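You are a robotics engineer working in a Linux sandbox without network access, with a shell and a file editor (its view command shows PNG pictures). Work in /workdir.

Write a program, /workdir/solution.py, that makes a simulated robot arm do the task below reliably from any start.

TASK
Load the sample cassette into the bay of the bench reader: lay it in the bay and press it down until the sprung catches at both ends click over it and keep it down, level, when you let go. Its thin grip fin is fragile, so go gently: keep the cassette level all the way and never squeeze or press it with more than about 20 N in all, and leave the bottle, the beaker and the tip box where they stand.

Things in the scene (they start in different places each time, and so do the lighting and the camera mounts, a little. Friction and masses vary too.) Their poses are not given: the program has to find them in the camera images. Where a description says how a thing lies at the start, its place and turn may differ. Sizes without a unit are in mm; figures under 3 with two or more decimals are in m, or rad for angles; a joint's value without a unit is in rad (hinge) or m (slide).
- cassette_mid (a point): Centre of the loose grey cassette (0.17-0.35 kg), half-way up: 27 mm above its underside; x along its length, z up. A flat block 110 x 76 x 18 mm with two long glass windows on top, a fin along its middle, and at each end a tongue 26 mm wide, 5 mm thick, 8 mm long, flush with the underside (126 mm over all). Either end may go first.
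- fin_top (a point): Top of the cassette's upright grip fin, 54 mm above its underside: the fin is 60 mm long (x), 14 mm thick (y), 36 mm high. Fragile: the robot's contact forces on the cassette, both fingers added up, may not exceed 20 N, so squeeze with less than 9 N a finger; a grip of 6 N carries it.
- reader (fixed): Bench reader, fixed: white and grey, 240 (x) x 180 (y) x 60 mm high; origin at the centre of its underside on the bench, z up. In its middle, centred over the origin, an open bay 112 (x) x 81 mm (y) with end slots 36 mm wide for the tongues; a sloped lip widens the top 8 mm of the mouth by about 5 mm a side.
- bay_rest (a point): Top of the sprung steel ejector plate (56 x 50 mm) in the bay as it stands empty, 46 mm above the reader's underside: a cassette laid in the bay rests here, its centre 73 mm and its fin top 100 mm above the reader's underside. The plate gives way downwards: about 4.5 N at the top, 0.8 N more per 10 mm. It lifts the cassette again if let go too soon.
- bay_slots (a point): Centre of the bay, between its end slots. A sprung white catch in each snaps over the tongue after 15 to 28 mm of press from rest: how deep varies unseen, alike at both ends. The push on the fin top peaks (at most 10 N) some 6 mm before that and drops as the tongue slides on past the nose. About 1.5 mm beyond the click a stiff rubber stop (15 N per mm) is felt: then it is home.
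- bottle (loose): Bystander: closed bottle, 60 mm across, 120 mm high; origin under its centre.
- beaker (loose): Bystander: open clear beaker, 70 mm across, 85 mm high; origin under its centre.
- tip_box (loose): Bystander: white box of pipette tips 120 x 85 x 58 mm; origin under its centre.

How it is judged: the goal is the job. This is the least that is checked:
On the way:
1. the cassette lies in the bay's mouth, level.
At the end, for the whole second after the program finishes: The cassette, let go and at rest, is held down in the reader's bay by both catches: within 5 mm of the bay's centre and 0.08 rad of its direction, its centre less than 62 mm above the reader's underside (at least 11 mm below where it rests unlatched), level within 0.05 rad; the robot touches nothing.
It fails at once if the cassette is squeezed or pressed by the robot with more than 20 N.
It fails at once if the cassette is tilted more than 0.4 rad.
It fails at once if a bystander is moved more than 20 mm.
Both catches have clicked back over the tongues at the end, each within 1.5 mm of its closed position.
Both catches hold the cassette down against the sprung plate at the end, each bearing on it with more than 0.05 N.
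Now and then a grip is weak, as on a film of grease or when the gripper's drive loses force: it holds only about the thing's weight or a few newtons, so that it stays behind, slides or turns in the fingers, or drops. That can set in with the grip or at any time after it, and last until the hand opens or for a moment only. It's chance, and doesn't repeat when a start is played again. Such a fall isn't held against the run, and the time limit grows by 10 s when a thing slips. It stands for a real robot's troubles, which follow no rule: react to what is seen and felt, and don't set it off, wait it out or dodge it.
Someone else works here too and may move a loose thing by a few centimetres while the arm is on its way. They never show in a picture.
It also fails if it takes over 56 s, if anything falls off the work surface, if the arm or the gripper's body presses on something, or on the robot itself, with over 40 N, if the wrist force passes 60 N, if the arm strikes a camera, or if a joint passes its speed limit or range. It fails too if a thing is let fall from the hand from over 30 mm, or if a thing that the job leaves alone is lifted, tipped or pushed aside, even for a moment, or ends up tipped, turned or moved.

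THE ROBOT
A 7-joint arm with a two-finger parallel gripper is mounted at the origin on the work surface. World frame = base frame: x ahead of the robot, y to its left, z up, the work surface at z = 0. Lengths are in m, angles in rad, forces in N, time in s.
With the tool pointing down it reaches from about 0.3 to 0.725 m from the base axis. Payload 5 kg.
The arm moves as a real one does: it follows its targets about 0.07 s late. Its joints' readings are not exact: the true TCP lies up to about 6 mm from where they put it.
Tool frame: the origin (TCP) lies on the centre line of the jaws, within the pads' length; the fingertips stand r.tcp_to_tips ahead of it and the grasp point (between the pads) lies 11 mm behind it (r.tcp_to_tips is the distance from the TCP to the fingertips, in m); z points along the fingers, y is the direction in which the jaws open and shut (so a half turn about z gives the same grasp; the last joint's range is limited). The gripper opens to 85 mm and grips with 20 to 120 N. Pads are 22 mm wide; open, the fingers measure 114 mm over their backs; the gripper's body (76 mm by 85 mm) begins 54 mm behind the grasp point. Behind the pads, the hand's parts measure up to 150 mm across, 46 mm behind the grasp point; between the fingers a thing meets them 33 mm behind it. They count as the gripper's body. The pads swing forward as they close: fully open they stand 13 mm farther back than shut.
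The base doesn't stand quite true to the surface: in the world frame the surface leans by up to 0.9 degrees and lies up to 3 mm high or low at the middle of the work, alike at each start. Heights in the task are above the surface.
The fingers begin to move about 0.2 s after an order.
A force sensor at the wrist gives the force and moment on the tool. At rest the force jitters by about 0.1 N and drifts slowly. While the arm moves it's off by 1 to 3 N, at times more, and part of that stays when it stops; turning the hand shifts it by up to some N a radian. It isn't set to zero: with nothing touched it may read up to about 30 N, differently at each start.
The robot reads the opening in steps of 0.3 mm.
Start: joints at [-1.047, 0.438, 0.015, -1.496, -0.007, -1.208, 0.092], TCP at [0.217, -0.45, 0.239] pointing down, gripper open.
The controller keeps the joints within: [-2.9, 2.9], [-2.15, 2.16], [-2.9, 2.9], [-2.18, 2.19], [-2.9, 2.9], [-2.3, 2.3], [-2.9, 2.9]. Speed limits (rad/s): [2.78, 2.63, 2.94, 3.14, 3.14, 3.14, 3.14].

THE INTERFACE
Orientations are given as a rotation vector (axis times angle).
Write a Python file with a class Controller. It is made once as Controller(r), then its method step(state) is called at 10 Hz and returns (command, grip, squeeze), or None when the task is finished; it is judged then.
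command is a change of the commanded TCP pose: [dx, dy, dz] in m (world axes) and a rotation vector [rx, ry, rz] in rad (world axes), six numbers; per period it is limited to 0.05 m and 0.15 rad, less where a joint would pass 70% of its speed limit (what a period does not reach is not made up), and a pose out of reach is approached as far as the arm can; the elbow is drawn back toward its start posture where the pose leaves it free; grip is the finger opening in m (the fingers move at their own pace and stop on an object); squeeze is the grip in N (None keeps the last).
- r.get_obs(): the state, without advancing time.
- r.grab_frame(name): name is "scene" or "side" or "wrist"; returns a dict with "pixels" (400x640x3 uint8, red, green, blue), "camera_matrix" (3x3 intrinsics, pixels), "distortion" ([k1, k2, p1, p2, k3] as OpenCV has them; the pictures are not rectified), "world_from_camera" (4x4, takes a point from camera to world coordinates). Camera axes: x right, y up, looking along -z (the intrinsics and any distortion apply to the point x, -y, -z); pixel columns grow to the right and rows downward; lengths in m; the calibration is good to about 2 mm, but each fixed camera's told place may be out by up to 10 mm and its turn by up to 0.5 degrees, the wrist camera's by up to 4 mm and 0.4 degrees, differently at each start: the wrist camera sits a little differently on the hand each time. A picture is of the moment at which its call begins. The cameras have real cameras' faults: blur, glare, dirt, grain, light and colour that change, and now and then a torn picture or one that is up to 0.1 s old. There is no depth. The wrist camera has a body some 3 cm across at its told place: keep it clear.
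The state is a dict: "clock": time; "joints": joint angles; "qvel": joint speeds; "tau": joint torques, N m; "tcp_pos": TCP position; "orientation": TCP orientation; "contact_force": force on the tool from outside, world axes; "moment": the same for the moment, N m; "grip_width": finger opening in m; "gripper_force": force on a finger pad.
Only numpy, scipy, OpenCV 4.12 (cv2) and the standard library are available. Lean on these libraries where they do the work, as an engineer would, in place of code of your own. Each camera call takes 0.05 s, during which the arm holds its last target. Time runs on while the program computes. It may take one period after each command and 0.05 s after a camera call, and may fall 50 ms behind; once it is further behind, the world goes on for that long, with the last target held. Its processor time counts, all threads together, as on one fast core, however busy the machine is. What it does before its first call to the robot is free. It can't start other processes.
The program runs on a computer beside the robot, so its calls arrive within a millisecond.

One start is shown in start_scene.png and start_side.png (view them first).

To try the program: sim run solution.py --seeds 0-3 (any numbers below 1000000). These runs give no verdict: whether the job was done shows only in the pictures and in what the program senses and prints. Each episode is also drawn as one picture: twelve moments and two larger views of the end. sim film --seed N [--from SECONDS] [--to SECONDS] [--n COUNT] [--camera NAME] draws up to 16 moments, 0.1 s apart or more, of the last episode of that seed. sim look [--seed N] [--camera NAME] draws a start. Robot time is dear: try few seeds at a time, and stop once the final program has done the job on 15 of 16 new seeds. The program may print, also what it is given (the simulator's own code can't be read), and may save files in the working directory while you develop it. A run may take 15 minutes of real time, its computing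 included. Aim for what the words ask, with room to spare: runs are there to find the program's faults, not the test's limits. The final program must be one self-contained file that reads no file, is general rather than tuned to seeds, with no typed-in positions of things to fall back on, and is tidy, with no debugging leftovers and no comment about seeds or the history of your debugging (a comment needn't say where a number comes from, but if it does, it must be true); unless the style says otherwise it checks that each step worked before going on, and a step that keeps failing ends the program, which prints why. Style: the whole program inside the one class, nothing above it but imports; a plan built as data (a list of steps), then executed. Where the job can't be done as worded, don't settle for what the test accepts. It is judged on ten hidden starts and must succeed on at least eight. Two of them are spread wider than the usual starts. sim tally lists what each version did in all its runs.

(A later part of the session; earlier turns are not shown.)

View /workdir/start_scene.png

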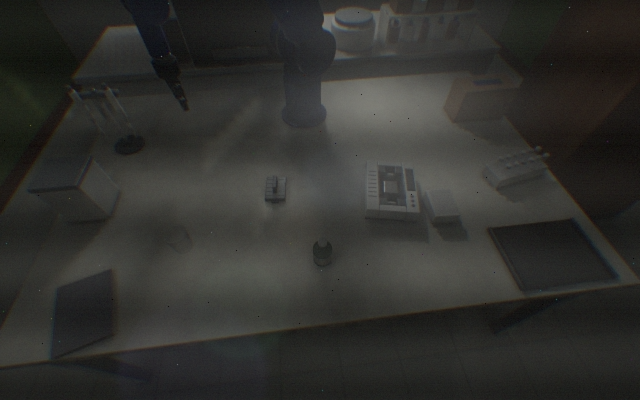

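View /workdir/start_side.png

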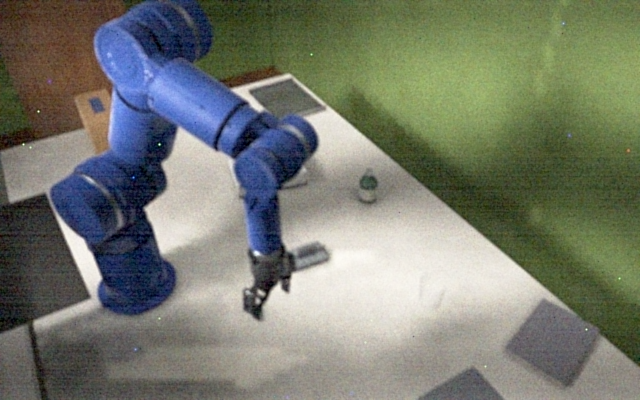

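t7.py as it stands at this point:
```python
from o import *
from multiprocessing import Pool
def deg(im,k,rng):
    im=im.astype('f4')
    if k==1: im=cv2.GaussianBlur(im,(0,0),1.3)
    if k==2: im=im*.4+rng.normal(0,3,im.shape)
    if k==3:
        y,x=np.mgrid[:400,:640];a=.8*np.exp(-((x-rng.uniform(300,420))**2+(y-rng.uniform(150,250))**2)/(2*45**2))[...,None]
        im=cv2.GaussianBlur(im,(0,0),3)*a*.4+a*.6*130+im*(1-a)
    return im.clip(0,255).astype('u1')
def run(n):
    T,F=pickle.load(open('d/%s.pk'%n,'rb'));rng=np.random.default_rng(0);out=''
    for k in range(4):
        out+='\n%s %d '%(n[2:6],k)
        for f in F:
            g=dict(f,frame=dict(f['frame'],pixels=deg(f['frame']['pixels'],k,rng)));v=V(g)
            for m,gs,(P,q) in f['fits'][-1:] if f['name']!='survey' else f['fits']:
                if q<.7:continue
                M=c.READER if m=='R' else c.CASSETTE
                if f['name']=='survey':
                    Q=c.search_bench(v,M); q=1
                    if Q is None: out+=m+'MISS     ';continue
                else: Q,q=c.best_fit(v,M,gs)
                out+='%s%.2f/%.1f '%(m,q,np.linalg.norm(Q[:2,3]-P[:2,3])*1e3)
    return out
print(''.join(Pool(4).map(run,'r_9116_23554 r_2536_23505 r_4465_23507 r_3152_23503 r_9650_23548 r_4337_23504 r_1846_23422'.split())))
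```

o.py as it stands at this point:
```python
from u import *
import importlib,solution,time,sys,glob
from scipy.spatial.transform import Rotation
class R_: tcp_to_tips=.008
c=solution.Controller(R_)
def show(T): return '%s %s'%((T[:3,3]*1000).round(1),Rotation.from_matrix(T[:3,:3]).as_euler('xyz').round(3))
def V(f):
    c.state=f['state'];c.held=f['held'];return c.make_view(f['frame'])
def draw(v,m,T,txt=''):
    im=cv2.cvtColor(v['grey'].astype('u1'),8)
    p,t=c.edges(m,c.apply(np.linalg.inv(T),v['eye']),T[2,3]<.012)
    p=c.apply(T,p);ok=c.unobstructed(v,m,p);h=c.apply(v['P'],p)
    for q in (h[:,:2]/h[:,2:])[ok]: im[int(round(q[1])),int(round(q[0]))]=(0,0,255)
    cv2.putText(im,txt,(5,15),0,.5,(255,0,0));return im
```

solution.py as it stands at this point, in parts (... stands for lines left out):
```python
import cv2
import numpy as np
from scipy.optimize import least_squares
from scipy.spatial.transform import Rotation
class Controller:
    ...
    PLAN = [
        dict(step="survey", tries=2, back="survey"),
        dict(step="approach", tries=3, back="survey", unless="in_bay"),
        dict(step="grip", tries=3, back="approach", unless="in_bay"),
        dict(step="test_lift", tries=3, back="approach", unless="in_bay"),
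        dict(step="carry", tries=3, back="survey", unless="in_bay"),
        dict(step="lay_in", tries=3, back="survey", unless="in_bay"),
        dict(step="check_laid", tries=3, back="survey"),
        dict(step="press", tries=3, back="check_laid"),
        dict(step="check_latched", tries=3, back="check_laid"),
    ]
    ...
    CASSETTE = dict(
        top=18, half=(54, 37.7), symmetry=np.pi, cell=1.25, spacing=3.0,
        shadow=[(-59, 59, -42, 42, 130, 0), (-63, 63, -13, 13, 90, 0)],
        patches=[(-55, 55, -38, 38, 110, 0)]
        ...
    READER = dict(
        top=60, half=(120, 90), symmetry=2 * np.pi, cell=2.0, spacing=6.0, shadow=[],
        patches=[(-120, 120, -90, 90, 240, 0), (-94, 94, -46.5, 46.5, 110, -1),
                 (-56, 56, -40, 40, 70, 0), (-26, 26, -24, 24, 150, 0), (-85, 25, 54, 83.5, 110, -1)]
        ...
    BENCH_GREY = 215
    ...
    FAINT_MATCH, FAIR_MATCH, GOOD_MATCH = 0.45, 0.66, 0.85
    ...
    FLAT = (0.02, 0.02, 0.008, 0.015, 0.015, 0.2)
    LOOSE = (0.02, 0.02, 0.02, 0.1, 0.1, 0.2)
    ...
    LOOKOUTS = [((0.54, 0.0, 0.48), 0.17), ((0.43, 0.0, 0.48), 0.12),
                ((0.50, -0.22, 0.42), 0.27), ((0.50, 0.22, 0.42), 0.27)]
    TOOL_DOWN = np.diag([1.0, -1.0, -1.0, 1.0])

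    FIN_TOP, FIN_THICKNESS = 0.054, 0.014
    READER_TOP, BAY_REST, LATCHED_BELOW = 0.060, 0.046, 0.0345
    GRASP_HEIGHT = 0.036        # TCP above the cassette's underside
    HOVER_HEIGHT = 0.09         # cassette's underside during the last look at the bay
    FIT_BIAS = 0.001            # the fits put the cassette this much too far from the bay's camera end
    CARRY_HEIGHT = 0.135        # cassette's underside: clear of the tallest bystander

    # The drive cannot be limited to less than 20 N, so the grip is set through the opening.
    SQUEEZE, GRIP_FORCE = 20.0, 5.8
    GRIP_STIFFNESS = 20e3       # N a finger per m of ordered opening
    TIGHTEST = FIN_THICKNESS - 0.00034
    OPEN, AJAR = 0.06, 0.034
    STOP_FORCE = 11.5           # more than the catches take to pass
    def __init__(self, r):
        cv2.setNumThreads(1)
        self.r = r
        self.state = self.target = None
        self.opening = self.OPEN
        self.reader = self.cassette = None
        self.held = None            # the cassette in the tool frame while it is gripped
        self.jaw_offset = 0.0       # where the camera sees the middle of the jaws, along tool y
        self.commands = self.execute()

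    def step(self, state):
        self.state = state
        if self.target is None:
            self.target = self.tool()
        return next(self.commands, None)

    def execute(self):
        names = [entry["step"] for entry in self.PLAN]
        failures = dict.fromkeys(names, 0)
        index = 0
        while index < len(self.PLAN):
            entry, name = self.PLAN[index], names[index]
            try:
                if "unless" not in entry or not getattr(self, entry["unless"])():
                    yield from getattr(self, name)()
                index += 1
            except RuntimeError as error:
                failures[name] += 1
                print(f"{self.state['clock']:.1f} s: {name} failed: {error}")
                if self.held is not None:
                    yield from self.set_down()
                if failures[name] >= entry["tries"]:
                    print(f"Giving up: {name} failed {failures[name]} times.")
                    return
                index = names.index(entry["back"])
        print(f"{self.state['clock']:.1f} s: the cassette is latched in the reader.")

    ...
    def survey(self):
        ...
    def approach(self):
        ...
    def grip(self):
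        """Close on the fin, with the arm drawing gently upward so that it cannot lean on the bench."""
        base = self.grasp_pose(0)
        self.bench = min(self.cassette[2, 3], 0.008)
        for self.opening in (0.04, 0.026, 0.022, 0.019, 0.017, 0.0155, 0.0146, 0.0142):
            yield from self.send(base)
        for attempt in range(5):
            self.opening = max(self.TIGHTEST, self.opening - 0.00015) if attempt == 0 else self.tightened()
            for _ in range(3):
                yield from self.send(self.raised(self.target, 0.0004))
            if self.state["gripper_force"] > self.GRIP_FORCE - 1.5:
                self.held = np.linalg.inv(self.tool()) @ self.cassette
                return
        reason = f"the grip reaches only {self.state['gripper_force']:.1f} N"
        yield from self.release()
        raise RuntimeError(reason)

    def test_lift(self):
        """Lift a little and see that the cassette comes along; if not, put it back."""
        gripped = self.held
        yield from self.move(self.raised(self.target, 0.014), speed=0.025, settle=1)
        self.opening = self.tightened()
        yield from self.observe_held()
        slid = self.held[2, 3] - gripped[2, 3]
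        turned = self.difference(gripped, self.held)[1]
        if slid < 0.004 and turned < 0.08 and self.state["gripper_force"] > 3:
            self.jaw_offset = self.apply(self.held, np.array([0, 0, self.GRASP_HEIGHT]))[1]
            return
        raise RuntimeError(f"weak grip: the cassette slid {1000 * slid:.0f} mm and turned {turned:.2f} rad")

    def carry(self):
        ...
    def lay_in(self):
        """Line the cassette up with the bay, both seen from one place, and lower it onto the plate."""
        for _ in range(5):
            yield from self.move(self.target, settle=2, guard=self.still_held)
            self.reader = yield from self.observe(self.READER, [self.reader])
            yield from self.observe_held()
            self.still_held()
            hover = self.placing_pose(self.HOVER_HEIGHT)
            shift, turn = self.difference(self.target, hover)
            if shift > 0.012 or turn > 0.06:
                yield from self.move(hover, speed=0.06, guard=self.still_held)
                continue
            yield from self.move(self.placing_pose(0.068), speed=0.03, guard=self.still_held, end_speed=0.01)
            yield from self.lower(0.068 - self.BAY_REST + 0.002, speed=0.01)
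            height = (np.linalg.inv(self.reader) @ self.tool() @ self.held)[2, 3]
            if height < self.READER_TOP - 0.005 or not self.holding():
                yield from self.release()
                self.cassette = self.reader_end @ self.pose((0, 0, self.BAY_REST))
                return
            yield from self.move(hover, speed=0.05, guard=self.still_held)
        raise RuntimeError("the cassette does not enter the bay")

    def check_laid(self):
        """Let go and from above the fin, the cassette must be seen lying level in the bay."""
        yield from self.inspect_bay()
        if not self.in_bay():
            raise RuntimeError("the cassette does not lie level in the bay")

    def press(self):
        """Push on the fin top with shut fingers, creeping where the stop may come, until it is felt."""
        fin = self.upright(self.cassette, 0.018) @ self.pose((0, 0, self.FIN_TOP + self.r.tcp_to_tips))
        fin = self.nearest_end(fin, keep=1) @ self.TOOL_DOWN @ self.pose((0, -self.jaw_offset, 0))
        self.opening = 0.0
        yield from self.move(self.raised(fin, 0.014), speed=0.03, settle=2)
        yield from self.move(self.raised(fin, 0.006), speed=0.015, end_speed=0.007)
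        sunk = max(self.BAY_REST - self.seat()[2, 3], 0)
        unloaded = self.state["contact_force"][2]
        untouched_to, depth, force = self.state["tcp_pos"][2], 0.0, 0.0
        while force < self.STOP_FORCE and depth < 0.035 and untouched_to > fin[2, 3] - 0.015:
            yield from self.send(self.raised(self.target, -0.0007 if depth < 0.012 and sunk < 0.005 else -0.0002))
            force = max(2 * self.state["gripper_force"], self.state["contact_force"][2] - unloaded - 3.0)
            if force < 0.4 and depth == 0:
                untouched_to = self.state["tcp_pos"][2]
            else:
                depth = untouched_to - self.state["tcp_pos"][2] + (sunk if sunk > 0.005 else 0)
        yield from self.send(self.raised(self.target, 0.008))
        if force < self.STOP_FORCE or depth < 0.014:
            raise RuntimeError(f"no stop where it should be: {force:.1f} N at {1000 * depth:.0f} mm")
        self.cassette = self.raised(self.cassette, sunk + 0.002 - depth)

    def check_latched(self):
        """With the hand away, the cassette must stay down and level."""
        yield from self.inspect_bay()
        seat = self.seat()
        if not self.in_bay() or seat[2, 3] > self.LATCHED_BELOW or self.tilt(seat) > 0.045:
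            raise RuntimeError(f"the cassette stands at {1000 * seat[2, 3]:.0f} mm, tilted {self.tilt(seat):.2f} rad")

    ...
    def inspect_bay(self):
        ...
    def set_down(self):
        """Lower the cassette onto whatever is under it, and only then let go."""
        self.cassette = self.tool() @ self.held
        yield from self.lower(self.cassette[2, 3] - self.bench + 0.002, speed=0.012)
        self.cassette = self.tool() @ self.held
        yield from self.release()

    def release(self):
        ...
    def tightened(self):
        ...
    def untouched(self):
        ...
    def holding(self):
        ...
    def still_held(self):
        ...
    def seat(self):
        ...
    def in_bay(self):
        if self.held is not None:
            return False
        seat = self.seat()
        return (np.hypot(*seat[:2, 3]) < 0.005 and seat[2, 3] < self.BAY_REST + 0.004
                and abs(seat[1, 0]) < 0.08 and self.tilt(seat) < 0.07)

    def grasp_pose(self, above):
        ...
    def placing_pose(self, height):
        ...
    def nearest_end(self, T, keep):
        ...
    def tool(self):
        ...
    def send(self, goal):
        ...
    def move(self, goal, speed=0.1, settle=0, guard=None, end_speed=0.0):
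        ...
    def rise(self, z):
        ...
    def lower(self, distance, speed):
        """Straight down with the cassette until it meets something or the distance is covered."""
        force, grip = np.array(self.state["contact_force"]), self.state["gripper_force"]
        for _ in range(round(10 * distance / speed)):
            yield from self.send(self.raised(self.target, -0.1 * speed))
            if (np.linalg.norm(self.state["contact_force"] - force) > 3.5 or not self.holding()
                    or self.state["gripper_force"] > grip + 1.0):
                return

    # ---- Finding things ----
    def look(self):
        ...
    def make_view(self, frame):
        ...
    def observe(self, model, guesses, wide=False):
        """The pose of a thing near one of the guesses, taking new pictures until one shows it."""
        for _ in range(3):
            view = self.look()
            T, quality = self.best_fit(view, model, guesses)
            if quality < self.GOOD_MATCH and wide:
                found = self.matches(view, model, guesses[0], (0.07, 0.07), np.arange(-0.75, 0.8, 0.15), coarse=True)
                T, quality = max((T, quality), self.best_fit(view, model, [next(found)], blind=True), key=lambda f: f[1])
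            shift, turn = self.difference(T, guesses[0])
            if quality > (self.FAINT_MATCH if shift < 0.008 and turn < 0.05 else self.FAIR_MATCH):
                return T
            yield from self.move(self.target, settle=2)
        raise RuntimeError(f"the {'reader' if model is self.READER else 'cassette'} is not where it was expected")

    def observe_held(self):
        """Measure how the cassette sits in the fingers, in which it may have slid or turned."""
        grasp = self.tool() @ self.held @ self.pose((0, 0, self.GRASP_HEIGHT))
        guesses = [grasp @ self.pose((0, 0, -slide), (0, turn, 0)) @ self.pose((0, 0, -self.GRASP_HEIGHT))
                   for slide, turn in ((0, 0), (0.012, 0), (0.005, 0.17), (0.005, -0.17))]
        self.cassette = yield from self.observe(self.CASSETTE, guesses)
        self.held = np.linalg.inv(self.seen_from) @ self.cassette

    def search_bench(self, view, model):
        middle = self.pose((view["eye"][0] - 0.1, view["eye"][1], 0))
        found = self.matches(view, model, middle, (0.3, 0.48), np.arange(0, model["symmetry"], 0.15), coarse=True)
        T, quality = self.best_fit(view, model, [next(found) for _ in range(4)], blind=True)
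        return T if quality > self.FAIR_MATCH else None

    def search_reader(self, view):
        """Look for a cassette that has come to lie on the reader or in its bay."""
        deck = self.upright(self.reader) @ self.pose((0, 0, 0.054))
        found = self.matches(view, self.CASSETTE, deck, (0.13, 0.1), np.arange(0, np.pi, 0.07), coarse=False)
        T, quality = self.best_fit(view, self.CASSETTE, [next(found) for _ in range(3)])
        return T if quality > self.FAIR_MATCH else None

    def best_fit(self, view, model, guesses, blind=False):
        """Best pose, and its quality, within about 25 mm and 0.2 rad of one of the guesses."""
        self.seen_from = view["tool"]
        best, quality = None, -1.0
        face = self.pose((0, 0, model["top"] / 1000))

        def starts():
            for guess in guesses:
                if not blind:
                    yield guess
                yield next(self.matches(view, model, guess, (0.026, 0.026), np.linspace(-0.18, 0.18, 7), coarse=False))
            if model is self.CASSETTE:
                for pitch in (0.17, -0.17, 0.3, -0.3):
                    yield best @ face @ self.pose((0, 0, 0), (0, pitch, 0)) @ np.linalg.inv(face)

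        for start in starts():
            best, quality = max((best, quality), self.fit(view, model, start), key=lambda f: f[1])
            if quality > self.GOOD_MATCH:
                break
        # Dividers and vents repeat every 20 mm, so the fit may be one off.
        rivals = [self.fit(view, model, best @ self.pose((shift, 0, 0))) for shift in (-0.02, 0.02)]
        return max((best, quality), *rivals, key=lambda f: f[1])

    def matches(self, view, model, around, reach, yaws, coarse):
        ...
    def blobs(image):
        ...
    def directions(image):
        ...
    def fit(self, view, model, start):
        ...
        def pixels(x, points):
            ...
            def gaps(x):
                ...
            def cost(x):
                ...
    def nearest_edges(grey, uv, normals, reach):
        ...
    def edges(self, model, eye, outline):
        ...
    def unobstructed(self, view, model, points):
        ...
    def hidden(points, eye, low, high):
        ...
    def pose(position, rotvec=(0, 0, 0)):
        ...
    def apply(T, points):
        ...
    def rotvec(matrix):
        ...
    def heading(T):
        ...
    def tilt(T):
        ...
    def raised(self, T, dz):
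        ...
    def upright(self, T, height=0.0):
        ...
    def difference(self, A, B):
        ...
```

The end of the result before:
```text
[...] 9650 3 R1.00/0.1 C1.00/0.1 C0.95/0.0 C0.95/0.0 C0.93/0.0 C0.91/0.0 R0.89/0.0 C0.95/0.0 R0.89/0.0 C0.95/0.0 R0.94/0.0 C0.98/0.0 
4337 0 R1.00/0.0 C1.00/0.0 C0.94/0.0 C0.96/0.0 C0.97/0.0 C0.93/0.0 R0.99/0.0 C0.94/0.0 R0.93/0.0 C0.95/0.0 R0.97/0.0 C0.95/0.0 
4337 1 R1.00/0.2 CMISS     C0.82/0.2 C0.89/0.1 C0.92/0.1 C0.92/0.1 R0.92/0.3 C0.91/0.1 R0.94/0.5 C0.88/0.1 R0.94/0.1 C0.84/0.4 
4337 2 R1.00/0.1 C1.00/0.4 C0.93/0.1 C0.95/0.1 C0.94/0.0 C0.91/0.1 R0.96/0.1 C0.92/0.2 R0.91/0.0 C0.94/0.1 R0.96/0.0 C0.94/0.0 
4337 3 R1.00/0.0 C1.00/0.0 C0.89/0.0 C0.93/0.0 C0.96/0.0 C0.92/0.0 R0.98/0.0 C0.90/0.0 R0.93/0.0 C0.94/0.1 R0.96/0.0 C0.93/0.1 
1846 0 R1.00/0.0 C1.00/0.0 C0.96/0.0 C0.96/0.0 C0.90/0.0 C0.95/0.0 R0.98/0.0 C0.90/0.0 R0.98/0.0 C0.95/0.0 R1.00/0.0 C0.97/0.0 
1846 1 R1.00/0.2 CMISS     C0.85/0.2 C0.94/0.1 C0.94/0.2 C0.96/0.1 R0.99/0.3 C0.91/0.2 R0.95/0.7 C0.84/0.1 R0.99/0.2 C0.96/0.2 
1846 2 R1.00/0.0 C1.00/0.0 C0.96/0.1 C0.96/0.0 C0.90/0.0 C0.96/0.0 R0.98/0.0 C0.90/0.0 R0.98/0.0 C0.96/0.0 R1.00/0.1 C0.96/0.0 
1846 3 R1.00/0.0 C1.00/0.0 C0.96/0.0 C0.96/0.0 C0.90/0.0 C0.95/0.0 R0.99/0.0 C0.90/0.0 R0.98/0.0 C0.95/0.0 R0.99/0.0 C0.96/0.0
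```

```bash
cd /workdir; python3 - <<'E'
s=open('solution.py').read()
a='''blind=True)
        return T if quality > self.FAIR_MATCH else None'''
assert s.count(a)==1
s=s.replace(a,'''blind=True)
        return T if quality > (self.FAIR_MATCH if model is self.READER else self.FAINT_MATCH) else None''')
open('solution.py','w').write(s)
E
OMP_NUM_THREADS=1 OPENBLAS_NUM_THREADS=1 python3 t7.py | cut -c1-30 | grep ' 1 '
cat > inj.py <<'E'

Logged=Controller
class Controller(Logged):
    fired=False;on=False;t0=None
    def step(s,st):
        c=Logged.step(s,st)
        if c is None:return c
        if not s.fired and s.held is not None or MODE=='weakstart' and not s.fired and s.name=='grip':
            d=np.linalg.norm(st['tcp_pos'][:2]-s.reader[:2,3])
            go={'weakstart':True,'rise':s.name=='carry' and st['tcp_pos'][2]>.12,'mid':s.name=='carry' and d<.26,'edge':s.name=='carry' and d<.16,'deck':s.name=='carry' and d<.07,'hover':s.name=='lay_in'}[MODE]
            if go: s.fired=s.on=True; print('INJECT',MODE,st['clock'])
        if s.on and c[1]>.03 and s.name!='grip' or s.on and c[1]==s.AJAR: s.on=False
        if s.on: return c[0],max(c[1],.01403),c[2]
        return c
E
cat > inj.sh <<'E'
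(cat solution.py hook.py; echo "MODE='$1'"; cat inj.py) > dev_$1.py; sim run dev_$1.py --seeds $2
E
sh inj.sh weakstart 6; sh inj.sh edge 7; sh inj.sh deck 3
```

```text
9116 1 C1.00/0.3 R1.00/0.4 C0.
2536 1 R1.00/1.4 C1.00/3.7 C0.
4465 1 R1.00/0.5 C1.00/1.1 C0.
3152 1 R1.00/0.3 C1.00/0.5 C0.
9650 1 R1.00/0.4 C1.00/3.0 C0.
4337 1 R1.00/0.2 C1.00/2.6 C0.
1846 1 R1.00/0.2 C1.00/0.9 C0.
seed 6: ran (31.48 s, 0.23 s of it while the program computed)
  peaks (forces smoothed over 0.04 s; joint_speed as a share of its limit): {'wrist_N': 12.61, 'joint_speed': 0.21}
  printed:
    survey        0.0-2.3 peak 0.0 q R0.95 C0.85 C [530.9 168.8   2.2] [0.004 0.004 0.025] R [ 523.1 -192.3    2.2] [ 0.001 -0.003 -0.088]
    approach      2.3-6.6 peak 0.0 q C0.93 C0.96 C0.96 
    INJECT weakstart 6.5583
    grip          6.6-9.3 peak 1.2 q  
    9.3 s: grip failed: the grip reaches only 0.2 N
    approach      9.3-10.9 peak 0.0 q C0.96 C0.96 
    grip          10.9-12.6 peak 12.5 q  
    test_lift     12.6-13.3 peak 12.5 q C0.94 open 13.75 gf 6.2 jaw 0.3
    carry         13.3-16.6 peak 12.5 q  open 13.75 gf 6.2 jaw 0.3
       lower: F tool [ 1.8 -0.9 -5.7] err [ 0.3  0.3 -1.3] rel [-0.7 -0.4 45.3] [-0.004  0.008 -0.   ]
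    lay_in        16.6-20.5 peak 13.8 q R0.93 C0.95 
    check_laid    20.5-21.4 peak 0.0 q R0.91 C0.96 seat [-0.8 -0.2 44.8] [-0.002  0.002 -0.   ]
    press         21.4-29.3 peak 12.2 q  
    check_latched 29.3-30.1 peak 1.3 q R0.95 C0.95 seat [-1.9  0.5 28.2] [-0.006  0.006  0.001]
    30.1 s: the cassette is latched in the reader.
    d/r_7272_23732.pk
seed 6 drawn, picture: /workdir/pics/film_15_6.png
1 run
seed 7: ran (39.49 s, 1.09 s of it while the program computed)
  peaks (forces smoothed over 0.04 s; joint_speed as a share of its limit): {'wrist_N': 12.61, 'joint_speed': 0.33}
  printed:
    survey        0.0-2.3 peak 0.0 q R1.00 C0.95 C [ 544.4 -163.6    1.9] [-0.003 -0.     0.312] R [427.7 172.5   5.1] [ 0.001 -0.    -0.195]
    approach      2.3-6.5 peak 0.0 q C0.96 C0.96 C0.93 
    grip          6.5-8.3 peak 12.6 q  
    test_lift     8.3-9.0 peak 12.6 q C0.91 open 13.76 gf 6.3 jaw -2.4
    INJECT edge 11.0167
    carry         9.0-11.3 peak 12.7 q  open 13.76 gf 0.0 jaw -2.4
    11.3 s: carry failed: the cassette slipped out of the fingers
    survey        11.3-12.3 peak 0.0 q C0.15 C0.96 C [432.3 124.4  61.7] [ 0.034  0.004 -0.143] R [427.7 172.5   5.1] [ 0.001 -0.    -0.195]
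    approach      12.3-16.5 peak 0.0 q C0.96 C0.96 C0.95 
    grip          16.5-18.2 peak 12.6 q  
    test_lift     18.2-18.9 peak 12.6 q C0.94 open 13.76 gf 6.3 jaw -2.1
    carry         18.9-20.9 peak 12.7 q  open 13.76 gf 6.3 jaw -2.1
       lower: F tool [ 2.  -0.1 -0.5] err [ 0.3  0.1 -1.1] rel [-0.8 -0.2 45.1] [-0.009  0.005 -0.   ]
    lay_in        20.9-24.9 peak 13.9 q R0.93 C0.95 
    check_laid    24.9-25.9 peak 0.0 q R0.89 C0.96 seat [-0.8 -0.5 45. ] [-0.003  0.003  0.   ]
    press         25.9-37.1 peak 12.1 q  
    check_latched 37.1-38.1 peak 2.1 q R0.94 C0.98 seat [-2.2 -2.1 21. ] [-0.008  0.011  0.002]
    38.1 s: the cassette is latched in the reader.
    d/r_1774_23785.pk
seed 7 drawn, picture: /workdir/pics/film_16_7.png
1 run
seed 3: ran (38.2 s, 0.8 s of it while the program computed)
  peaks (forces smoothed over 0.04 s; joint_speed as a share of its limit): {'wrist_N': 13.11, 'joint_speed': 0.21}; upsets: ['cassette was moved 25 mm at 3.5 s']
  printed:
    survey        0.0-2.3 peak 0.0 q R0.98 C0.87 C [ 543.2 -237.5    3.1] [-0.003  0.001  2.253] R [516.3 278.4   3.8] [0.014 0.001 0.054]
    approach      2.3-6.9 peak 0.0 q C0.84 C0.84 C0.91 C0.95 
    grip          6.9-8.7 peak 12.6 q  
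    test_lift     8.7-9.4 peak 12.6 q C0.94 open 13.76 gf 6.3 jaw -0.9
    INJECT deck 12.3167
    carry         9.4-12.6 peak 12.6 q  open 13.76 gf 0.0 jaw -0.9
    12.6 s: carry failed: the cassette slipped out of the fingers
    survey        12.6-13.6 peak 0.0 q C0.00 C0.94 C [517.8 279.6  44.1] [-0.014  0.162  0.049] R [516.3 278.4   3.8] [0.014 0.001 0.054]
    approach      13.6-17.5 peak 0.0 q C0.95 C0.95 C0.95 
    grip          17.5-18.9 peak 12.1 q  
    test_lift     18.9-19.6 peak 13.2 q C0.92 open 13.74 gf 3.5 jaw -0.9
    carry         19.6-21.4 peak 12.7 q  open 13.74 gf 6.3 jaw -0.9
       lower: F tool [ 1.3 -0.4 -4.5] err [ 0.3  0.3 -1.3] rel [-0.7 -0.5 45.3] [-0.009  0.002  0.   ]
    lay_in        21.4-25.3 peak 14.1 q R0.93 C0.94 
    check_laid    25.3-26.2 peak 0.0 q R0.93 C0.95 seat [-0.8 -0.4 45. ] [-0.006  0.002 -0.001]
    press         26.2-35.9 peak 12.3 q  
    check_latched 35.9-36.9 peak 2.6 q R0.91 C0.95 seat [-1.7 -1.6 24. ] [-0.008  0.003  0.001]
    36.9 s: the cassette is latched in the reader.
    d/r_4767_23836.pk
seed 3 drawn, picture: /workdir/pics/film_17_3.png
1 run
```

```bash
cd /workdir; python3 - <<'E'
s=open('solution.py').read()
def rep(a,b):
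    global s
    assert s.count(a)==1,a
    s=s.replace(a,b)
rep("FIT_BIAS = 0.001            # the fits put the cassette this much too far from the bay's camera end","FIT_BIAS = 0.0006           # the cassette is this much nearer the bay's camera end than the fits say")
rep('''        self.opening = self.tightened()
        yield from self.observe_held()''','''        self.opening = self.tightened()
        if self.state["gripper_force"] < self.GRIP_FORCE - 1:
            yield from self.move(self.target, settle=3)
        yield from self.observe_held()''')
rep('''turned < 0.08 and self.state["gripper_force"] > 3:''','''turned < 0.08 and self.state["gripper_force"] > self.GRIP_FORCE - 2:''')
rep('''        for self.opening in (0.04, 0.026, 0.022, 0.019, 0.017, 0.0155, 0.0146, 0.0142):
            yield from self.send(base)
        for attempt in range(5):
            self.opening = max(self.TIGHTEST, self.opening - 0.00015) if attempt == 0 else self.tightened()
''','''        for play in (0.026, 0.012, 0.008, 0.005, 0.003, 0.0015, 0.0006, 0.0002):
            self.opening = self.FIN_THICKNESS + play
            yield from self.send(base)
        for attempt in range(5):
            self.opening = self.tightened() if attempt else self.FIN_THICKNESS + 0.00005
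''')
rep('''        self.reader = self.cassette = None
''','''        self.reader = self.cassette = None
        self.reader_end = None      # the reader, upright and turned to the end the hand uses
        self.bench = 0.0            # height of the bench where the cassette was picked up
''')
rep('''        self.seen_from = view["tool"]
''','')
rep("np.linalg.inv(self.seen_from) @ self.cassette","np.linalg.inv(self.tool()) @ self.cassette")
a=s.index('        sunk = max(self.BAY_REST');b=s.index("    def check_latched")
s=s[:a]+'''        rest = self.raised(self.cassette, self.BAY_REST - self.seat()[2, 3])
        sunk = rest[2, 3] - self.cassette[2, 3]
        sunk = sunk if sunk > 0.005 else 0.0
        unloaded, top = self.state["contact_force"][2], self.state["tcp_pos"][2]
        depth, force, touched = sunk, 0.0, False
        while force < self.STOP_FORCE and depth < 0.035 and top > fin[2, 3] - 0.015:
            yield from self.send(self.raised(self.target, -0.0007 if depth < 0.012 else -0.0002))
            force = max(2 * self.state["gripper_force"], self.state["contact_force"][2] - unloaded - 3.0)
            touched = touched or force > 0.4
            if not touched:
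                top = self.state["tcp_pos"][2]
            depth = sunk + top - self.state["tcp_pos"][2]
        # A small order would not reverse the arm at once against the friction in its joints.
        yield from self.send(self.raised(self.target, 0.008))
        if force < self.STOP_FORCE or depth < 0.014:
            raise RuntimeError(f"no stop where it should be: {force:.1f} N at {1000 * depth:.0f} mm")
        self.cassette = self.raised(rest, 0.002 - depth)

'''+s[b:]
rep('''raise RuntimeError(f"weak grip: the cassette slid {1000 * slid:.0f} mm and turned {turned:.2f} rad")''',
'''raise RuntimeError(f"weak grip: {self.state['gripper_force']:.1f} N, the cassette slid "
                           f"{1000 * slid:.0f} mm and turned {turned:.2f} rad")''')
open('solution.py','w').write(s)
E
sh inj.sh mid 5; sh inj.sh edge 1; sh inj.sh hover 4
```

```text
seed 5: ran (36.58 s, 10.08 s of it while the program computed)
  peaks (forces smoothed over 0.04 s; joint_speed as a share of its limit): {'wrist_N': 4.22, 'joint_speed': 0.3}
  printed:
    survey        0.0-2.3 peak 0.0 q R1.00 C0.87 C [ 610.4 -285.1    9. ] [ 0.004 -0.004  2.26 ] R [462.6  98.6   1.3] [ 0.005 -0.006 -0.157]
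    approach      2.3-7.1 peak 0.0 q C0.95 C0.96 C0.88 
    grip          7.1-8.9 peak 12.8 q  
    test_lift     8.9-9.6 peak 12.8 q C0.96 open 13.78 gf 6.4 jaw -0.1
    INJECT mid 11.525
    carry         9.6-11.8 peak 12.9 q  open 13.78 gf 0.0 jaw -0.1
    11.8 s: carry failed: the cassette slipped out of the fingers
    survey        11.8-22.5 peak 0.0 q C0.00 C0.43 C0.24 C0.45 C0.36 C0.38 C0.18 C0.40 C0.23 C0.40 
    22.5 s: survey failed: the cassette is not in sight
    survey        22.5-33.8 peak 0.0 q C0.25 C0.57 C0.34 C0.37 C0.28 C0.50 C0.30 C0.42 
    33.8 s: survey failed: the cassette is not in sight
    Giving up: survey failed 2 times.
    d/r_4481_23920.pk
seed 5 drawn, picture: /workdir/pics/film_18_5.png
1 run
seed 1: ran (38.27 s, 1.37 s of it while the program computed)
  peaks (forces smoothed over 0.04 s; joint_speed as a share of its limit): {'wrist_N': 12.72, 'joint_speed': 0.22}
  printed:
    survey        0.0-2.3 peak 0.0 q R0.99 C0.92 C [ 642.9 -152.2    2.7] [ 0.001 -0.     2.743] R [529.5 242.3   2.8] [ 0.01  -0.002  0.311]
    approach      2.3-6.5 peak 0.0 q C0.96 C0.96 C0.90 
    grip          6.5-8.3 peak 12.7 q  
    test_lift     8.3-9.0 peak 12.7 q C0.95 open 13.77 gf 6.4 jaw -4.1
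    INJECT edge 11.2417
    carry         9.0-11.5 peak 12.8 q  open 13.77 gf 0.0 jaw -4.1
    11.5 s: carry failed: the cassette slipped out of the fingers
    survey        11.5-12.5 peak 0.0 q C0.32 C0.94 C [525.8 183.5  62.5] [ 0.023 -0.009  0.375] R [529.5 242.3   2.8] [ 0.01  -0.002  0.311]
    approach      12.5-16.8 peak 0.0 q C0.94 C0.95 C0.94 
    grip          16.8-18.6 peak 12.6 q  
    test_lift     18.6-19.3 peak 12.6 q C0.95 open 13.76 gf 6.3 jaw -4.1
    carry         19.3-21.5 peak 12.7 q  open 13.76 gf 6.3 jaw -4.1
       lower: F tool [ 0.2 -0.4 -4.9] err [ 0.1  0.4 -1.2] rel [-0.6 -0.7 46.2] [-0.015  0.009  0.001]
    lay_in        21.5-25.3 peak 14.0 q R0.90 C0.95 
    check_laid    25.3-26.3 peak 0.0 q R0.98 C0.95 seat [-0.9 -0.4 45.7] [-0.003  0.019 -0.004]
    press         26.3-36.0 peak 12.2 q  
    check_latched 36.0-36.9 peak 2.2 q R0.96 C0.97 seat [-2.1 -0.5 25.3] [-0.007  0.015  0.   ]
    36.9 s: the cassette is latched in the reader.
    d/r_6638_23973.pk
seed 1 drawn, picture: /workdir/pics/film_19_1.png
1 run
seed 4: ran (31.72 s, 1.57 s of it while the program computed)
  peaks (forces smoothed over 0.04 s; joint_speed as a share of its limit): {'wrist_N': 13.08, 'joint_speed': 0.44}
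  printed:
    survey        0.0-2.3 peak 0.0 q R0.96 C0.97 C [501.1  91.6  -0.8] [-0.003  0.002  2.271] R [682.2 -97.4  -1.5] [-0.006  0.009 -0.294]
    approach      2.3-6.5 peak 0.0 q C0.91 C0.87 C0.84 C0.00 
    grip          6.5-8.5 peak 12.8 q  
    test_lift     8.5-9.2 peak 12.8 q C0.96 open 13.78 gf 6.4 jaw -1.0
    carry         9.2-12.2 peak 12.9 q  open 13.78 gf 6.4 jaw -1.0
    INJECT hover 12.175
    lay_in        12.2-12.4 peak 12.8 q R0.92 C0.95 
    12.4 s: lay_in failed: the cassette slipped out of the fingers
    survey        12.4-14.2 peak 0.0 q C0.00 C0.79 C [691.  -99.5  67. ] [-0.014 -0.191 -0.283] R [684.7 -97.3  -1.7] [ 0.004 -0.01  -0.291]
    approach      14.2-19.0 peak 0.0 q C0.94 C0.96 C0.94 
    check_laid    19.0-20.0 peak 0.0 q R0.90 C0.96 seat [-0.6 -0.5 44.8] [ 0.001  0.003 -0.   ]
    press         20.0-29.4 peak 12.4 q  
    check_latched 29.4-30.4 peak 9.2 q R0.91 C0.96 seat [-2.  -0.9 23.5] [-0.004  0.013  0.002]
    30.4 s: the cassette is latched in the reader.
    d/r_9298_24017.pk
seed 4 drawn, picture: /workdir/pics/film_20_4.png
1 run
```

```bash
cd /workdir; python3 -c "
from o import *
T,F=pickle.load(open('d/r_4481_23920.pk','rb'))
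a=[f['frame']['pixels'][...,::-1] for f in F[5:8]]
T,F=pickle.load(open('d/r_9298_24017.pk','rb'))
a+=[f['frame']['pixels'][...,::-1] for f in F if f['name']=='survey'][1:]
cv2.imwrite('m.png',grid(a,2))"; sim film --seed 5 --from 11.4 --to 12.6 --n 12 --camera side
```

View /workdir/m.png

```text
picture: /workdir/pics/part_0_5.png
```

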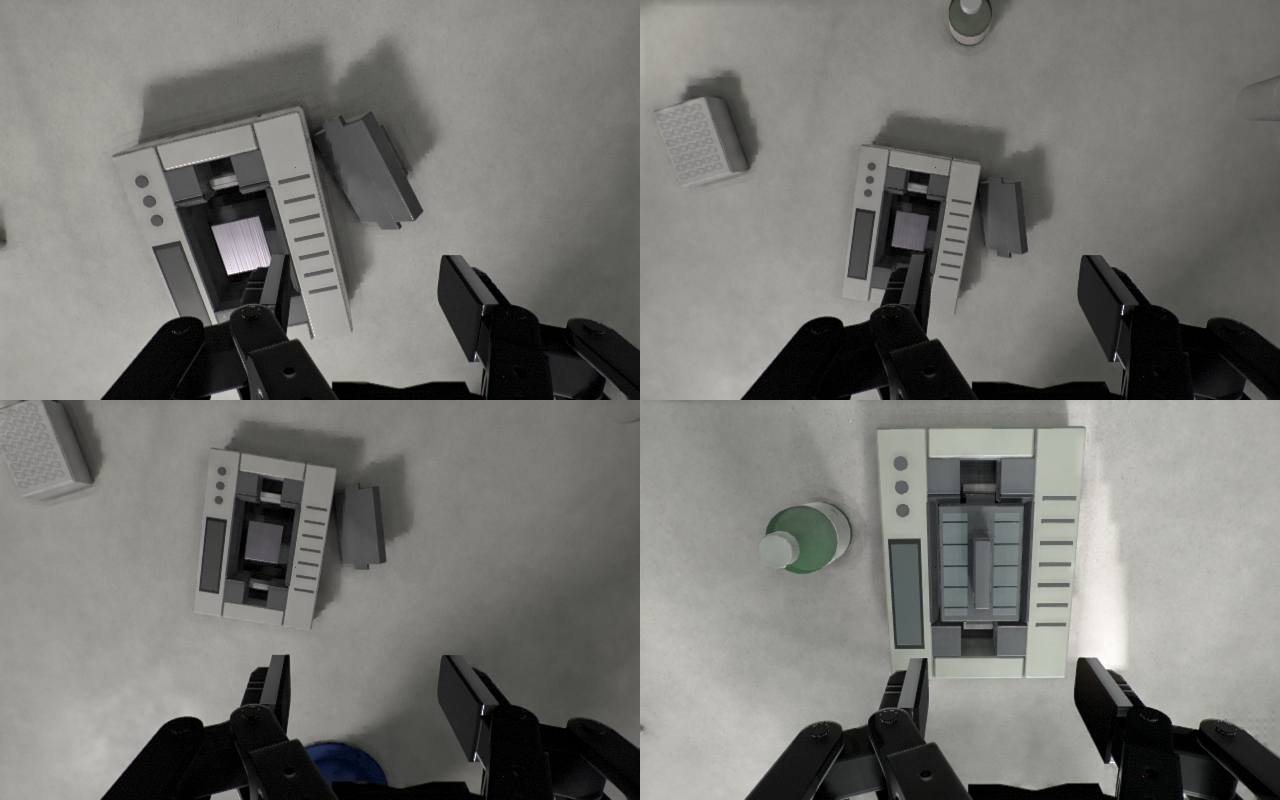

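```bash
cd /workdir; python3 - <<'E'
s=open('solution.py').read()
def rep(a,b):
    global s
    assert s.count(a)==1,a
    s=s.replace(a,b)
rep("self.bench = 0.0            # height of the bench where the cassette was picked up","self.support = 0.0          # height at which the held cassette can be set down")
rep("self.bench = min(self.cassette[2, 3], 0.008)","self.support = self.cassette[2, 3]")
rep('''        self.cassette = self.tool() @ self.held
        yield from self.lower(self.cassette[2, 3] - self.bench + 0.002, speed=0.012)
''','''        gap = (self.tool() @ self.held)[2, 3] - self.support
        if (yield from self.lower(gap - 0.003, speed=0.012)):
            yield from self.lower(0.004, speed=0.003)
''')
rep('''the distance is covered."""''','''the distance is covered; True if the latter."""''')
rep('''grip + 1.0):
                return
''','''grip + 1.0):
                return False
        return True
''')
rep('''        for _ in range(5):
            yield from self.move(self.target, settle=2''','''        self.support = self.reader[2, 3] + self.BAY_REST
        for _ in range(5):
            yield from self.move(self.target, settle=2''')
rep('''        T, quality = self.best_fit(view, self.CASSETTE, [next(found) for _ in range(3)])''','''        guesses = [self.raised(self.reader, self.BAY_REST)] + [next(found) for _ in range(3)]
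        T, quality = self.best_fit(view, self.CASSETTE, guesses)''')
rep('''        print(f"{self.state['clock']:.1f} s: the cassette is latched in the reader.")''','''        seat = self.seat()
        print(f"{self.state['clock']:.1f} s: latched {1000 * (self.BAY_REST - seat[2, 3]):.0f} mm below rest, "
              f"tilt {self.tilt(seat):.3f} rad; greatest finger load {self.greatest_load:.1f} N.")''')
rep('''        self.state = state
''','''        self.state = state
        self.greatest_load = max(self.greatest_load, 2 * state["gripper_force"])
''')
rep('''        self.commands = self.execute()''','''        self.greatest_load = 0.0    # on the cassette, both fingers added up
        self.commands = self.execute()''')
rep('''            yield from self.move(self.placing_pose(0.068), speed=0.03, guard=self.still_held, end_speed=0.01)
            yield from self.lower(0.068 - self.BAY_REST + 0.002, speed=0.01)''','''            brink = self.READER_TOP + 0.008
            yield from self.move(self.placing_pose(brink), speed=0.03, guard=self.still_held, end_speed=0.01)
            yield from self.lower(brink - self.BAY_REST + 0.002, speed=0.01)''')
rep('"""Let go and from above the fin, the cassette must be seen lying level in the bay."""','"""With the hand away, the cassette must be seen lying level in the bay."""')
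rep('''        """Best pose, and its quality, within about 25 mm and 0.2 rad of one of the guesses."""''','''        """Best pose, and its quality, within about 25 mm and 0.2 rad of one of the guesses.

        Blind guesses are too rough to be fitted as they stand.
        """''')
rep('''        """The pose of a thing near one of the guesses, taking new pictures until one shows it."""''','''        """The pose of a thing near one of the guesses (wide: within 7 cm), from up to three pictures."""''')
open('solution.py','w').write(s)
E
awk 'length>120{print FILENAME": "FNR": "length}' solution.py; sed -n 1,330p solution.py
```

```text
solution.py: 401: 121
solution.py: 585: 127
import cv2
import numpy as np
from scipy.optimize import least_squares
from scipy.spatial.transform import Rotation


class Controller:
    """Loads the cassette into the reader's bay and presses it home.

    Poses are 4x4 matrices. Those of the cassette and the reader have their origin in the
    middle of the underside, and are found by fitting the markings of the top face to wrist
    pictures. Each step of the plan is a generator of commands that raises RuntimeError
    when its own check fails.
    """

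    # step: what to do; tries: how often it may fail; back: where the plan resumes if it does;
    # unless: a test that makes the step unnecessary.
    PLAN = [
        dict(step="survey", tries=2, back="survey"),
        dict(step="approach", tries=3, back="survey", unless="in_bay"),
        dict(step="grip", tries=3, back="approach", unless="in_bay"),
        dict(step="test_lift", tries=3, back="approach", unless="in_bay"),
        dict(step="carry", tries=3, back="survey", unless="in_bay"),
        dict(step="lay_in", tries=3, back="survey", unless="in_bay"),
        dict(step="check_laid", tries=3, back="survey"),
        dict(step="press", tries=3, back="check_laid"),
        dict(step="check_latched", tries=3, back="check_laid"),
    ]

    # Top faces, in mm. Patches are painted in order: (x from, x to, y from, y to, grey, edge),
    # edge being +1 for a patch lighter than its surround, -1 for a darker, 0 for one not fitted.
    CASSETTE = dict(
        top=18, half=(54, 37.7), symmetry=np.pi, cell=1.25, spacing=3.0,
        shadow=[(-59, 59, -42, 42, 130, 0), (-63, 63, -13, 13, 90, 0)],
        patches=[(-55, 55, -38, 38, 110, 0)]
        + [(-48, 48, y, y + 22, 150, 1) for y in (-34, 12)]
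        + [(x - 0.8, x + 0.8, y, y + 22, 60, -1) for x in range(-40, 41, 20) for y in (-34, 12)])
    READER = dict(
        top=60, half=(120, 90), symmetry=2 * np.pi, cell=2.0, spacing=6.0, shadow=[],
        patches=[(-120, 120, -90, 90, 240, 0), (-94, 94, -46.5, 46.5, 110, -1),
                 (-56, 56, -40, 40, 70, 0), (-26, 26, -24, 24, 150, 0), (-85, 25, 54, 83.5, 110, -1)]
        + [(x - 5, x + 5, 64, 74, 150, 0) for x in (50, 70, 90)]
        + [(x - 1.8, x + 1.8, -85, -55, 140, -1) for x in range(-60, 61, 20)])
    BENCH_GREY = 215
    # Share of a model's edges found in the picture; a faint match can only confirm an expected pose.
    FAINT_MATCH, FAIR_MATCH, GOOD_MATCH = 0.45, 0.66, 0.85
    # How far a fit is expected to move from its first guess: x, y, z, roll, pitch, yaw.
    FLAT = (0.02, 0.02, 0.008, 0.015, 0.015, 0.2)
    LOOSE = (0.02, 0.02, 0.02, 0.1, 0.1, 0.2)

    # Where the hand looks over the bench from: TCP position and forward lean.
    LOOKOUTS = [((0.54, 0.0, 0.48), 0.17), ((0.43, 0.0, 0.48), 0.12),
                ((0.50, -0.22, 0.42), 0.27), ((0.50, 0.22, 0.42), 0.27)]
    TOOL_DOWN = np.diag([1.0, -1.0, -1.0, 1.0])

    FIN_TOP, FIN_THICKNESS = 0.054, 0.014
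    READER_TOP, BAY_REST, LATCHED_BELOW = 0.060, 0.046, 0.0345
    GRASP_HEIGHT = 0.036        # TCP above the cassette's underside
    HOVER_HEIGHT = 0.09         # cassette's underside during the last look at the bay
    FIT_BIAS = 0.0006           # the cassette is this much nearer the bay's camera end than the fits say
    CARRY_HEIGHT = 0.135        # cassette's underside: clear of the tallest bystander

    # The drive cannot be limited to less than 20 N, so the grip is set through the opening.
    SQUEEZE, GRIP_FORCE = 20.0, 5.8
    GRIP_STIFFNESS = 20e3       # N a finger per m of ordered opening
    TIGHTEST = FIN_THICKNESS - 0.00034
    OPEN, AJAR = 0.06, 0.034
    STOP_FORCE = 11.5           # more than the catches take to pass

    def __init__(self, r):
        cv2.setNumThreads(1)
        self.r = r
        self.state = self.target = None
        self.opening = self.OPEN
        self.reader = self.cassette = None
        self.reader_end = None      # the reader, upright and turned to the end the hand uses
        self.support = 0.0          # height at which the held cassette can be set down
        self.held = None            # the cassette in the tool frame while it is gripped
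        self.jaw_offset = 0.0       # where the camera sees the middle of the jaws, along tool y
        self.greatest_load = 0.0    # on the cassette, both fingers added up
        self.commands = self.execute()

    def step(self, state):
        self.state = state
        self.greatest_load = max(self.greatest_load, 2 * state["gripper_force"])
        if self.target is None:
            self.target = self.tool()
        return next(self.commands, None)

    def execute(self):
        names = [entry["step"] for entry in self.PLAN]
        failures = dict.fromkeys(names, 0)
        index = 0
        while index < len(self.PLAN):
            entry, name = self.PLAN[index], names[index]
            try:
                if "unless" not in entry or not getattr(self, entry["unless"])():
                    yield from getattr(self, name)()
                index += 1
            except RuntimeError as error:
                failures[name] += 1
                print(f"{self.state['clock']:.1f} s: {name} failed: {error}")
                if self.held is not None:
                    yield from self.set_down()
                if failures[name] >= entry["tries"]:
                    print(f"Giving up: {name} failed {failures[name]} times.")
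                    return
                index = names.index(entry["back"])
        seat = self.seat()
        print(f"{self.state['clock']:.1f} s: latched {1000 * (self.BAY_REST - seat[2, 3]):.0f} mm below rest, "
              f"tilt {self.tilt(seat):.3f} rad; greatest finger load {self.greatest_load:.1f} N.")

    # ---- Steps ----

    def survey(self):
        """Find the reader and the cassette from above."""
        self.opening = self.OPEN
        lookouts = [self.pose(p, (0, -lean, 0)) @ self.TOOL_DOWN for p, lean in self.LOOKOUTS]
        if self.cassette is not None:
            near = self.upright(self.target @ self.TOOL_DOWN)
            near[2, 3] = 0.27
            lookouts.insert(0, near @ self.TOOL_DOWN)
            yield from self.rise(0.17)
        self.cassette = None
        for lookout in lookouts:
            yield from self.move(lookout, speed=0.3, settle=2)
            view = self.look()
            if self.reader is None:
                self.reader = self.search_bench(view, self.READER)
            if self.cassette is None:
                self.cassette = self.search_bench(view, self.CASSETTE)
            if self.cassette is None and self.reader is not None:
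                self.cassette = self.search_reader(view)
            if self.reader is not None and self.cassette is not None:
                return
        raise RuntimeError(f"the {'reader' if self.reader is None else 'cassette'} is not in sight")

    def approach(self):
        """Come down in stages until the fingers straddle the fin, following it if it is moved."""
        self.opening = self.OPEN
        heights = [0.12, 0.04, 0.0]
        if self.target[2, 3] < 0.15:
            heights = heights[1:]
            yield from self.rise(self.grasp_pose(0.04)[2, 3])
        for _ in range(8):
            yield from self.move(self.grasp_pose(heights[0]), speed=0.25 if heights[0] > 0.1 else 0.07,
                                 settle=2, guard=self.untouched)
            before = self.grasp_pose(0)
            self.cassette = yield from self.observe(self.CASSETTE, [self.cassette], wide=True)
            shift, turn = self.difference(before, self.grasp_pose(0))
            if heights[0] > 0.1 or (shift < 0.004 and turn < 0.04):
                heights.pop(0)
                if not heights:
                    return
            elif heights[0] == 0 and (shift > 0.01 or turn > 0.1):
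                heights.insert(0, 0.04)
                yield from self.rise(self.grasp_pose(0.04)[2, 3])
        raise RuntimeError("the cassette does not stay in one place")

    def grip(self):
        """Close on the fin, with the arm drawing gently upward so that it cannot lean on the bench."""
        base = self.grasp_pose(0)
        self.support = self.cassette[2, 3]
        for play in (0.026, 0.012, 0.008, 0.005, 0.003, 0.0015, 0.0006, 0.0002):
            self.opening = self.FIN_THICKNESS + play
            yield from self.send(base)
        for attempt in range(5):
            self.opening = self.tightened() if attempt else self.FIN_THICKNESS + 0.00005
            for _ in range(3):
                yield from self.send(self.raised(self.target, 0.0004))
            if self.state["gripper_force"] > self.GRIP_FORCE - 1.5:
                self.held = np.linalg.inv(self.tool()) @ self.cassette
                return
        reason = f"the grip reaches only {self.state['gripper_force']:.1f} N"
        yield from self.release()
        raise RuntimeError(reason)

    def test_lift(self):
        """Lift a little and see that the cassette comes along; if not, put it back."""
        gripped = self.held
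        yield from self.move(self.raised(self.target, 0.014), speed=0.025, settle=1)
        self.opening = self.tightened()
        if self.state["gripper_force"] < self.GRIP_FORCE - 1:
            yield from self.move(self.target, settle=3)
        yield from self.observe_held()
        slid = self.held[2, 3] - gripped[2, 3]
        turned = self.difference(gripped, self.held)[1]
        if slid < 0.004 and turned < 0.08 and self.state["gripper_force"] > self.GRIP_FORCE - 2:
            self.jaw_offset = self.apply(self.held, np.array([0, 0, self.GRASP_HEIGHT]))[1]
            return
        raise RuntimeError(f"weak grip: {self.state['gripper_force']:.1f} N, the cassette slid "
                           f"{1000 * slid:.0f} mm and turned {turned:.2f} rad")

    def carry(self):
        """Up, across and down to just above the bay."""
        self.reader_end = self.nearest_end(self.upright(self.reader, self.READER_TOP), keep=0.3)
        over = self.placing_pose(self.CARRY_HEIGHT)
        up = self.upright(self.target @ self.TOOL_DOWN) @ self.TOOL_DOWN
        up[2, 3] = over[2, 3]
        for goal, speed in ((up, 0.14), (over, 0.22), (self.placing_pose(self.HOVER_HEIGHT), 0.08)):
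            yield from self.move(goal, speed=speed, guard=self.still_held)

    def lay_in(self):
        """Line the cassette up with the bay, both seen from one place, and lower it onto the plate."""
        self.support = self.reader[2, 3] + self.BAY_REST
        for _ in range(5):
            yield from self.move(self.target, settle=2, guard=self.still_held)
            self.reader = yield from self.observe(self.READER, [self.reader])
            yield from self.observe_held()
            self.still_held()
            hover = self.placing_pose(self.HOVER_HEIGHT)
            shift, turn = self.difference(self.target, hover)
            if shift > 0.012 or turn > 0.06:
                yield from self.move(hover, speed=0.06, guard=self.still_held)
                continue
            brink = self.READER_TOP + 0.008
            yield from self.move(self.placing_pose(brink), speed=0.03, guard=self.still_held, end_speed=0.01)
            yield from self.lower(brink - self.BAY_REST + 0.002, speed=0.01)
            height = (np.linalg.inv(self.reader) @ self.tool() @ self.held)[2, 3]
            if height < self.READER_TOP - 0.005 or not self.holding():
                yield from self.release()
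                self.cassette = self.reader_end @ self.pose((0, 0, self.BAY_REST))
                return
            yield from self.move(hover, speed=0.05, guard=self.still_held)
        raise RuntimeError("the cassette does not enter the bay")

    def check_laid(self):
        """With the hand away, the cassette must be seen lying level in the bay."""
        yield from self.inspect_bay()
        if not self.in_bay():
            raise RuntimeError("the cassette does not lie level in the bay")

    def press(self):
        """Push on the fin top with shut fingers, creeping where the stop may come, until it is felt."""
        fin = self.upright(self.cassette, 0.018) @ self.pose((0, 0, self.FIN_TOP + self.r.tcp_to_tips))
        fin = self.nearest_end(fin, keep=1) @ self.TOOL_DOWN @ self.pose((0, -self.jaw_offset, 0))
        self.opening = 0.0
        yield from self.move(self.raised(fin, 0.014), speed=0.03, settle=2)
        yield from self.move(self.raised(fin, 0.006), speed=0.015, end_speed=0.007)
        rest = self.raised(self.cassette, self.BAY_REST - self.seat()[2, 3])
        sunk = rest[2, 3] - self.cassette[2, 3]
        sunk = sunk if sunk > 0.005 else 0.0
        unloaded, top = self.state["contact_force"][2], self.state["tcp_pos"][2]
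        depth, force, touched = sunk, 0.0, False
        while force < self.STOP_FORCE and depth < 0.035 and top > fin[2, 3] - 0.015:
            yield from self.send(self.raised(self.target, -0.0007 if depth < 0.012 else -0.0002))
            force = max(2 * self.state["gripper_force"], self.state["contact_force"][2] - unloaded - 3.0)
            touched = touched or force > 0.4
            if not touched:
                top = self.state["tcp_pos"][2]
            depth = sunk + top - self.state["tcp_pos"][2]
        # A small order would not reverse the arm at once against the friction in its joints.
        yield from self.send(self.raised(self.target, 0.008))
        if force < self.STOP_FORCE or depth < 0.014:
            raise RuntimeError(f"no stop where it should be: {force:.1f} N at {1000 * depth:.0f} mm")
        self.cassette = self.raised(rest, 0.002 - depth)

    def check_latched(self):
        """With the hand away, the cassette must stay down and level."""
        yield from self.inspect_bay()
        seat = self.seat()
        if not self.in_bay() or seat[2, 3] > self.LATCHED_BELOW or self.tilt(seat) > 0.045:
            raise RuntimeError(f"the cassette stands at {1000 * seat[2, 3]:.0f} mm, tilted {self.tilt(seat):.2f} rad")

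    # ---- Parts of steps ----

    def inspect_bay(self):
        self.reader_end = self.nearest_end(self.upright(self.reader, self.READER_TOP), keep=1)
        above = self.reader_end @ self.pose((0, 0, 0.127)) @ self.TOOL_DOWN
        yield from self.rise(above[2, 3])
        self.opening = self.OPEN
        yield from self.move(above, speed=0.1, settle=2)
        self.reader = yield from self.observe(self.READER, [self.reader])
        seats = [self.raised(self.reader_end, self.BAY_REST - depth) for depth in (0, 0.022)]
        self.cassette = yield from self.observe(self.CASSETTE, [self.cassette] + seats)

    def set_down(self):
        """Lower the cassette onto whatever is under it, and only then let go."""
        gap = (self.tool() @ self.held)[2, 3] - self.support
        if (yield from self.lower(gap - 0.003, speed=0.012)):
            yield from self.lower(0.004, speed=0.003)
        self.cassette = self.tool() @ self.held
        yield from self.release()

    def release(self):
        self.held, self.opening = None, self.AJAR
        for _ in range(4):
            yield from self.send(self.target)

    def tightened(self):
        """The opening that brings the grip to GRIP_FORCE; bounded, since a weak drive may recover."""
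        lacking = self.GRIP_FORCE - self.state["gripper_force"]
        return max(self.TIGHTEST, self.opening - np.clip(lacking, -4, 4) / self.GRIP_STIFFNESS)

    def untouched(self):
        if self.state["gripper_force"] > 0.5:
            raise RuntimeError("a finger touched something")

    def holding(self):
        return self.state["gripper_force"] > 0.2

    def still_held(self):
        if not self.holding():
            self.held = None
            raise RuntimeError("the cassette slipped out of the fingers")

    def seat(self):
        """The cassette in the reader's frame."""
        return np.linalg.inv(self.reader) @ self.cassette

    def in_bay(self):
        if self.held is not None:
            return False
        seat = self.seat()
        return (np.hypot(*seat[:2, 3]) < 0.005 and seat[2, 3] < self.BAY_REST + 0.004
                and abs(seat[1, 0]) < 0.08 and self.tilt(seat) < 0.07)

    def grasp_pose(self, above):
        lying = self.upright(self.cassette, 0.018) if self.tilt(self.cassette) < 0.08 else self.cassette
        return self.nearest_end(lying, keep=0.3) @ self.pose((0, 0, self.GRASP_HEIGHT + above)) @ self.TOOL_DOWN

    def placing_pose(self, height):
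        """The tool pose that holds the cassette level over the bay, this high above the reader's underside."""
        bay = self.upright(self.reader, self.READER_TOP)
        if bay[:3, 0] @ self.reader_end[:3, 0] < 0:
            bay = bay @ self.pose((0, 0, 0), (0, 0, np.pi))
        held = self.held if self.held[0, 0] > 0 else self.held @ self.pose((0, 0, 0), (0, 0, np.pi))
        if self.tilt(self.TOOL_DOWN @ held) < 0.05:
            held = self.TOOL_DOWN @ self.upright(self.TOOL_DOWN @ held, 0.018)
        return bay @ self.pose((-self.FIT_BIAS, 0, height)) @ np.linalg.inv(held)
```

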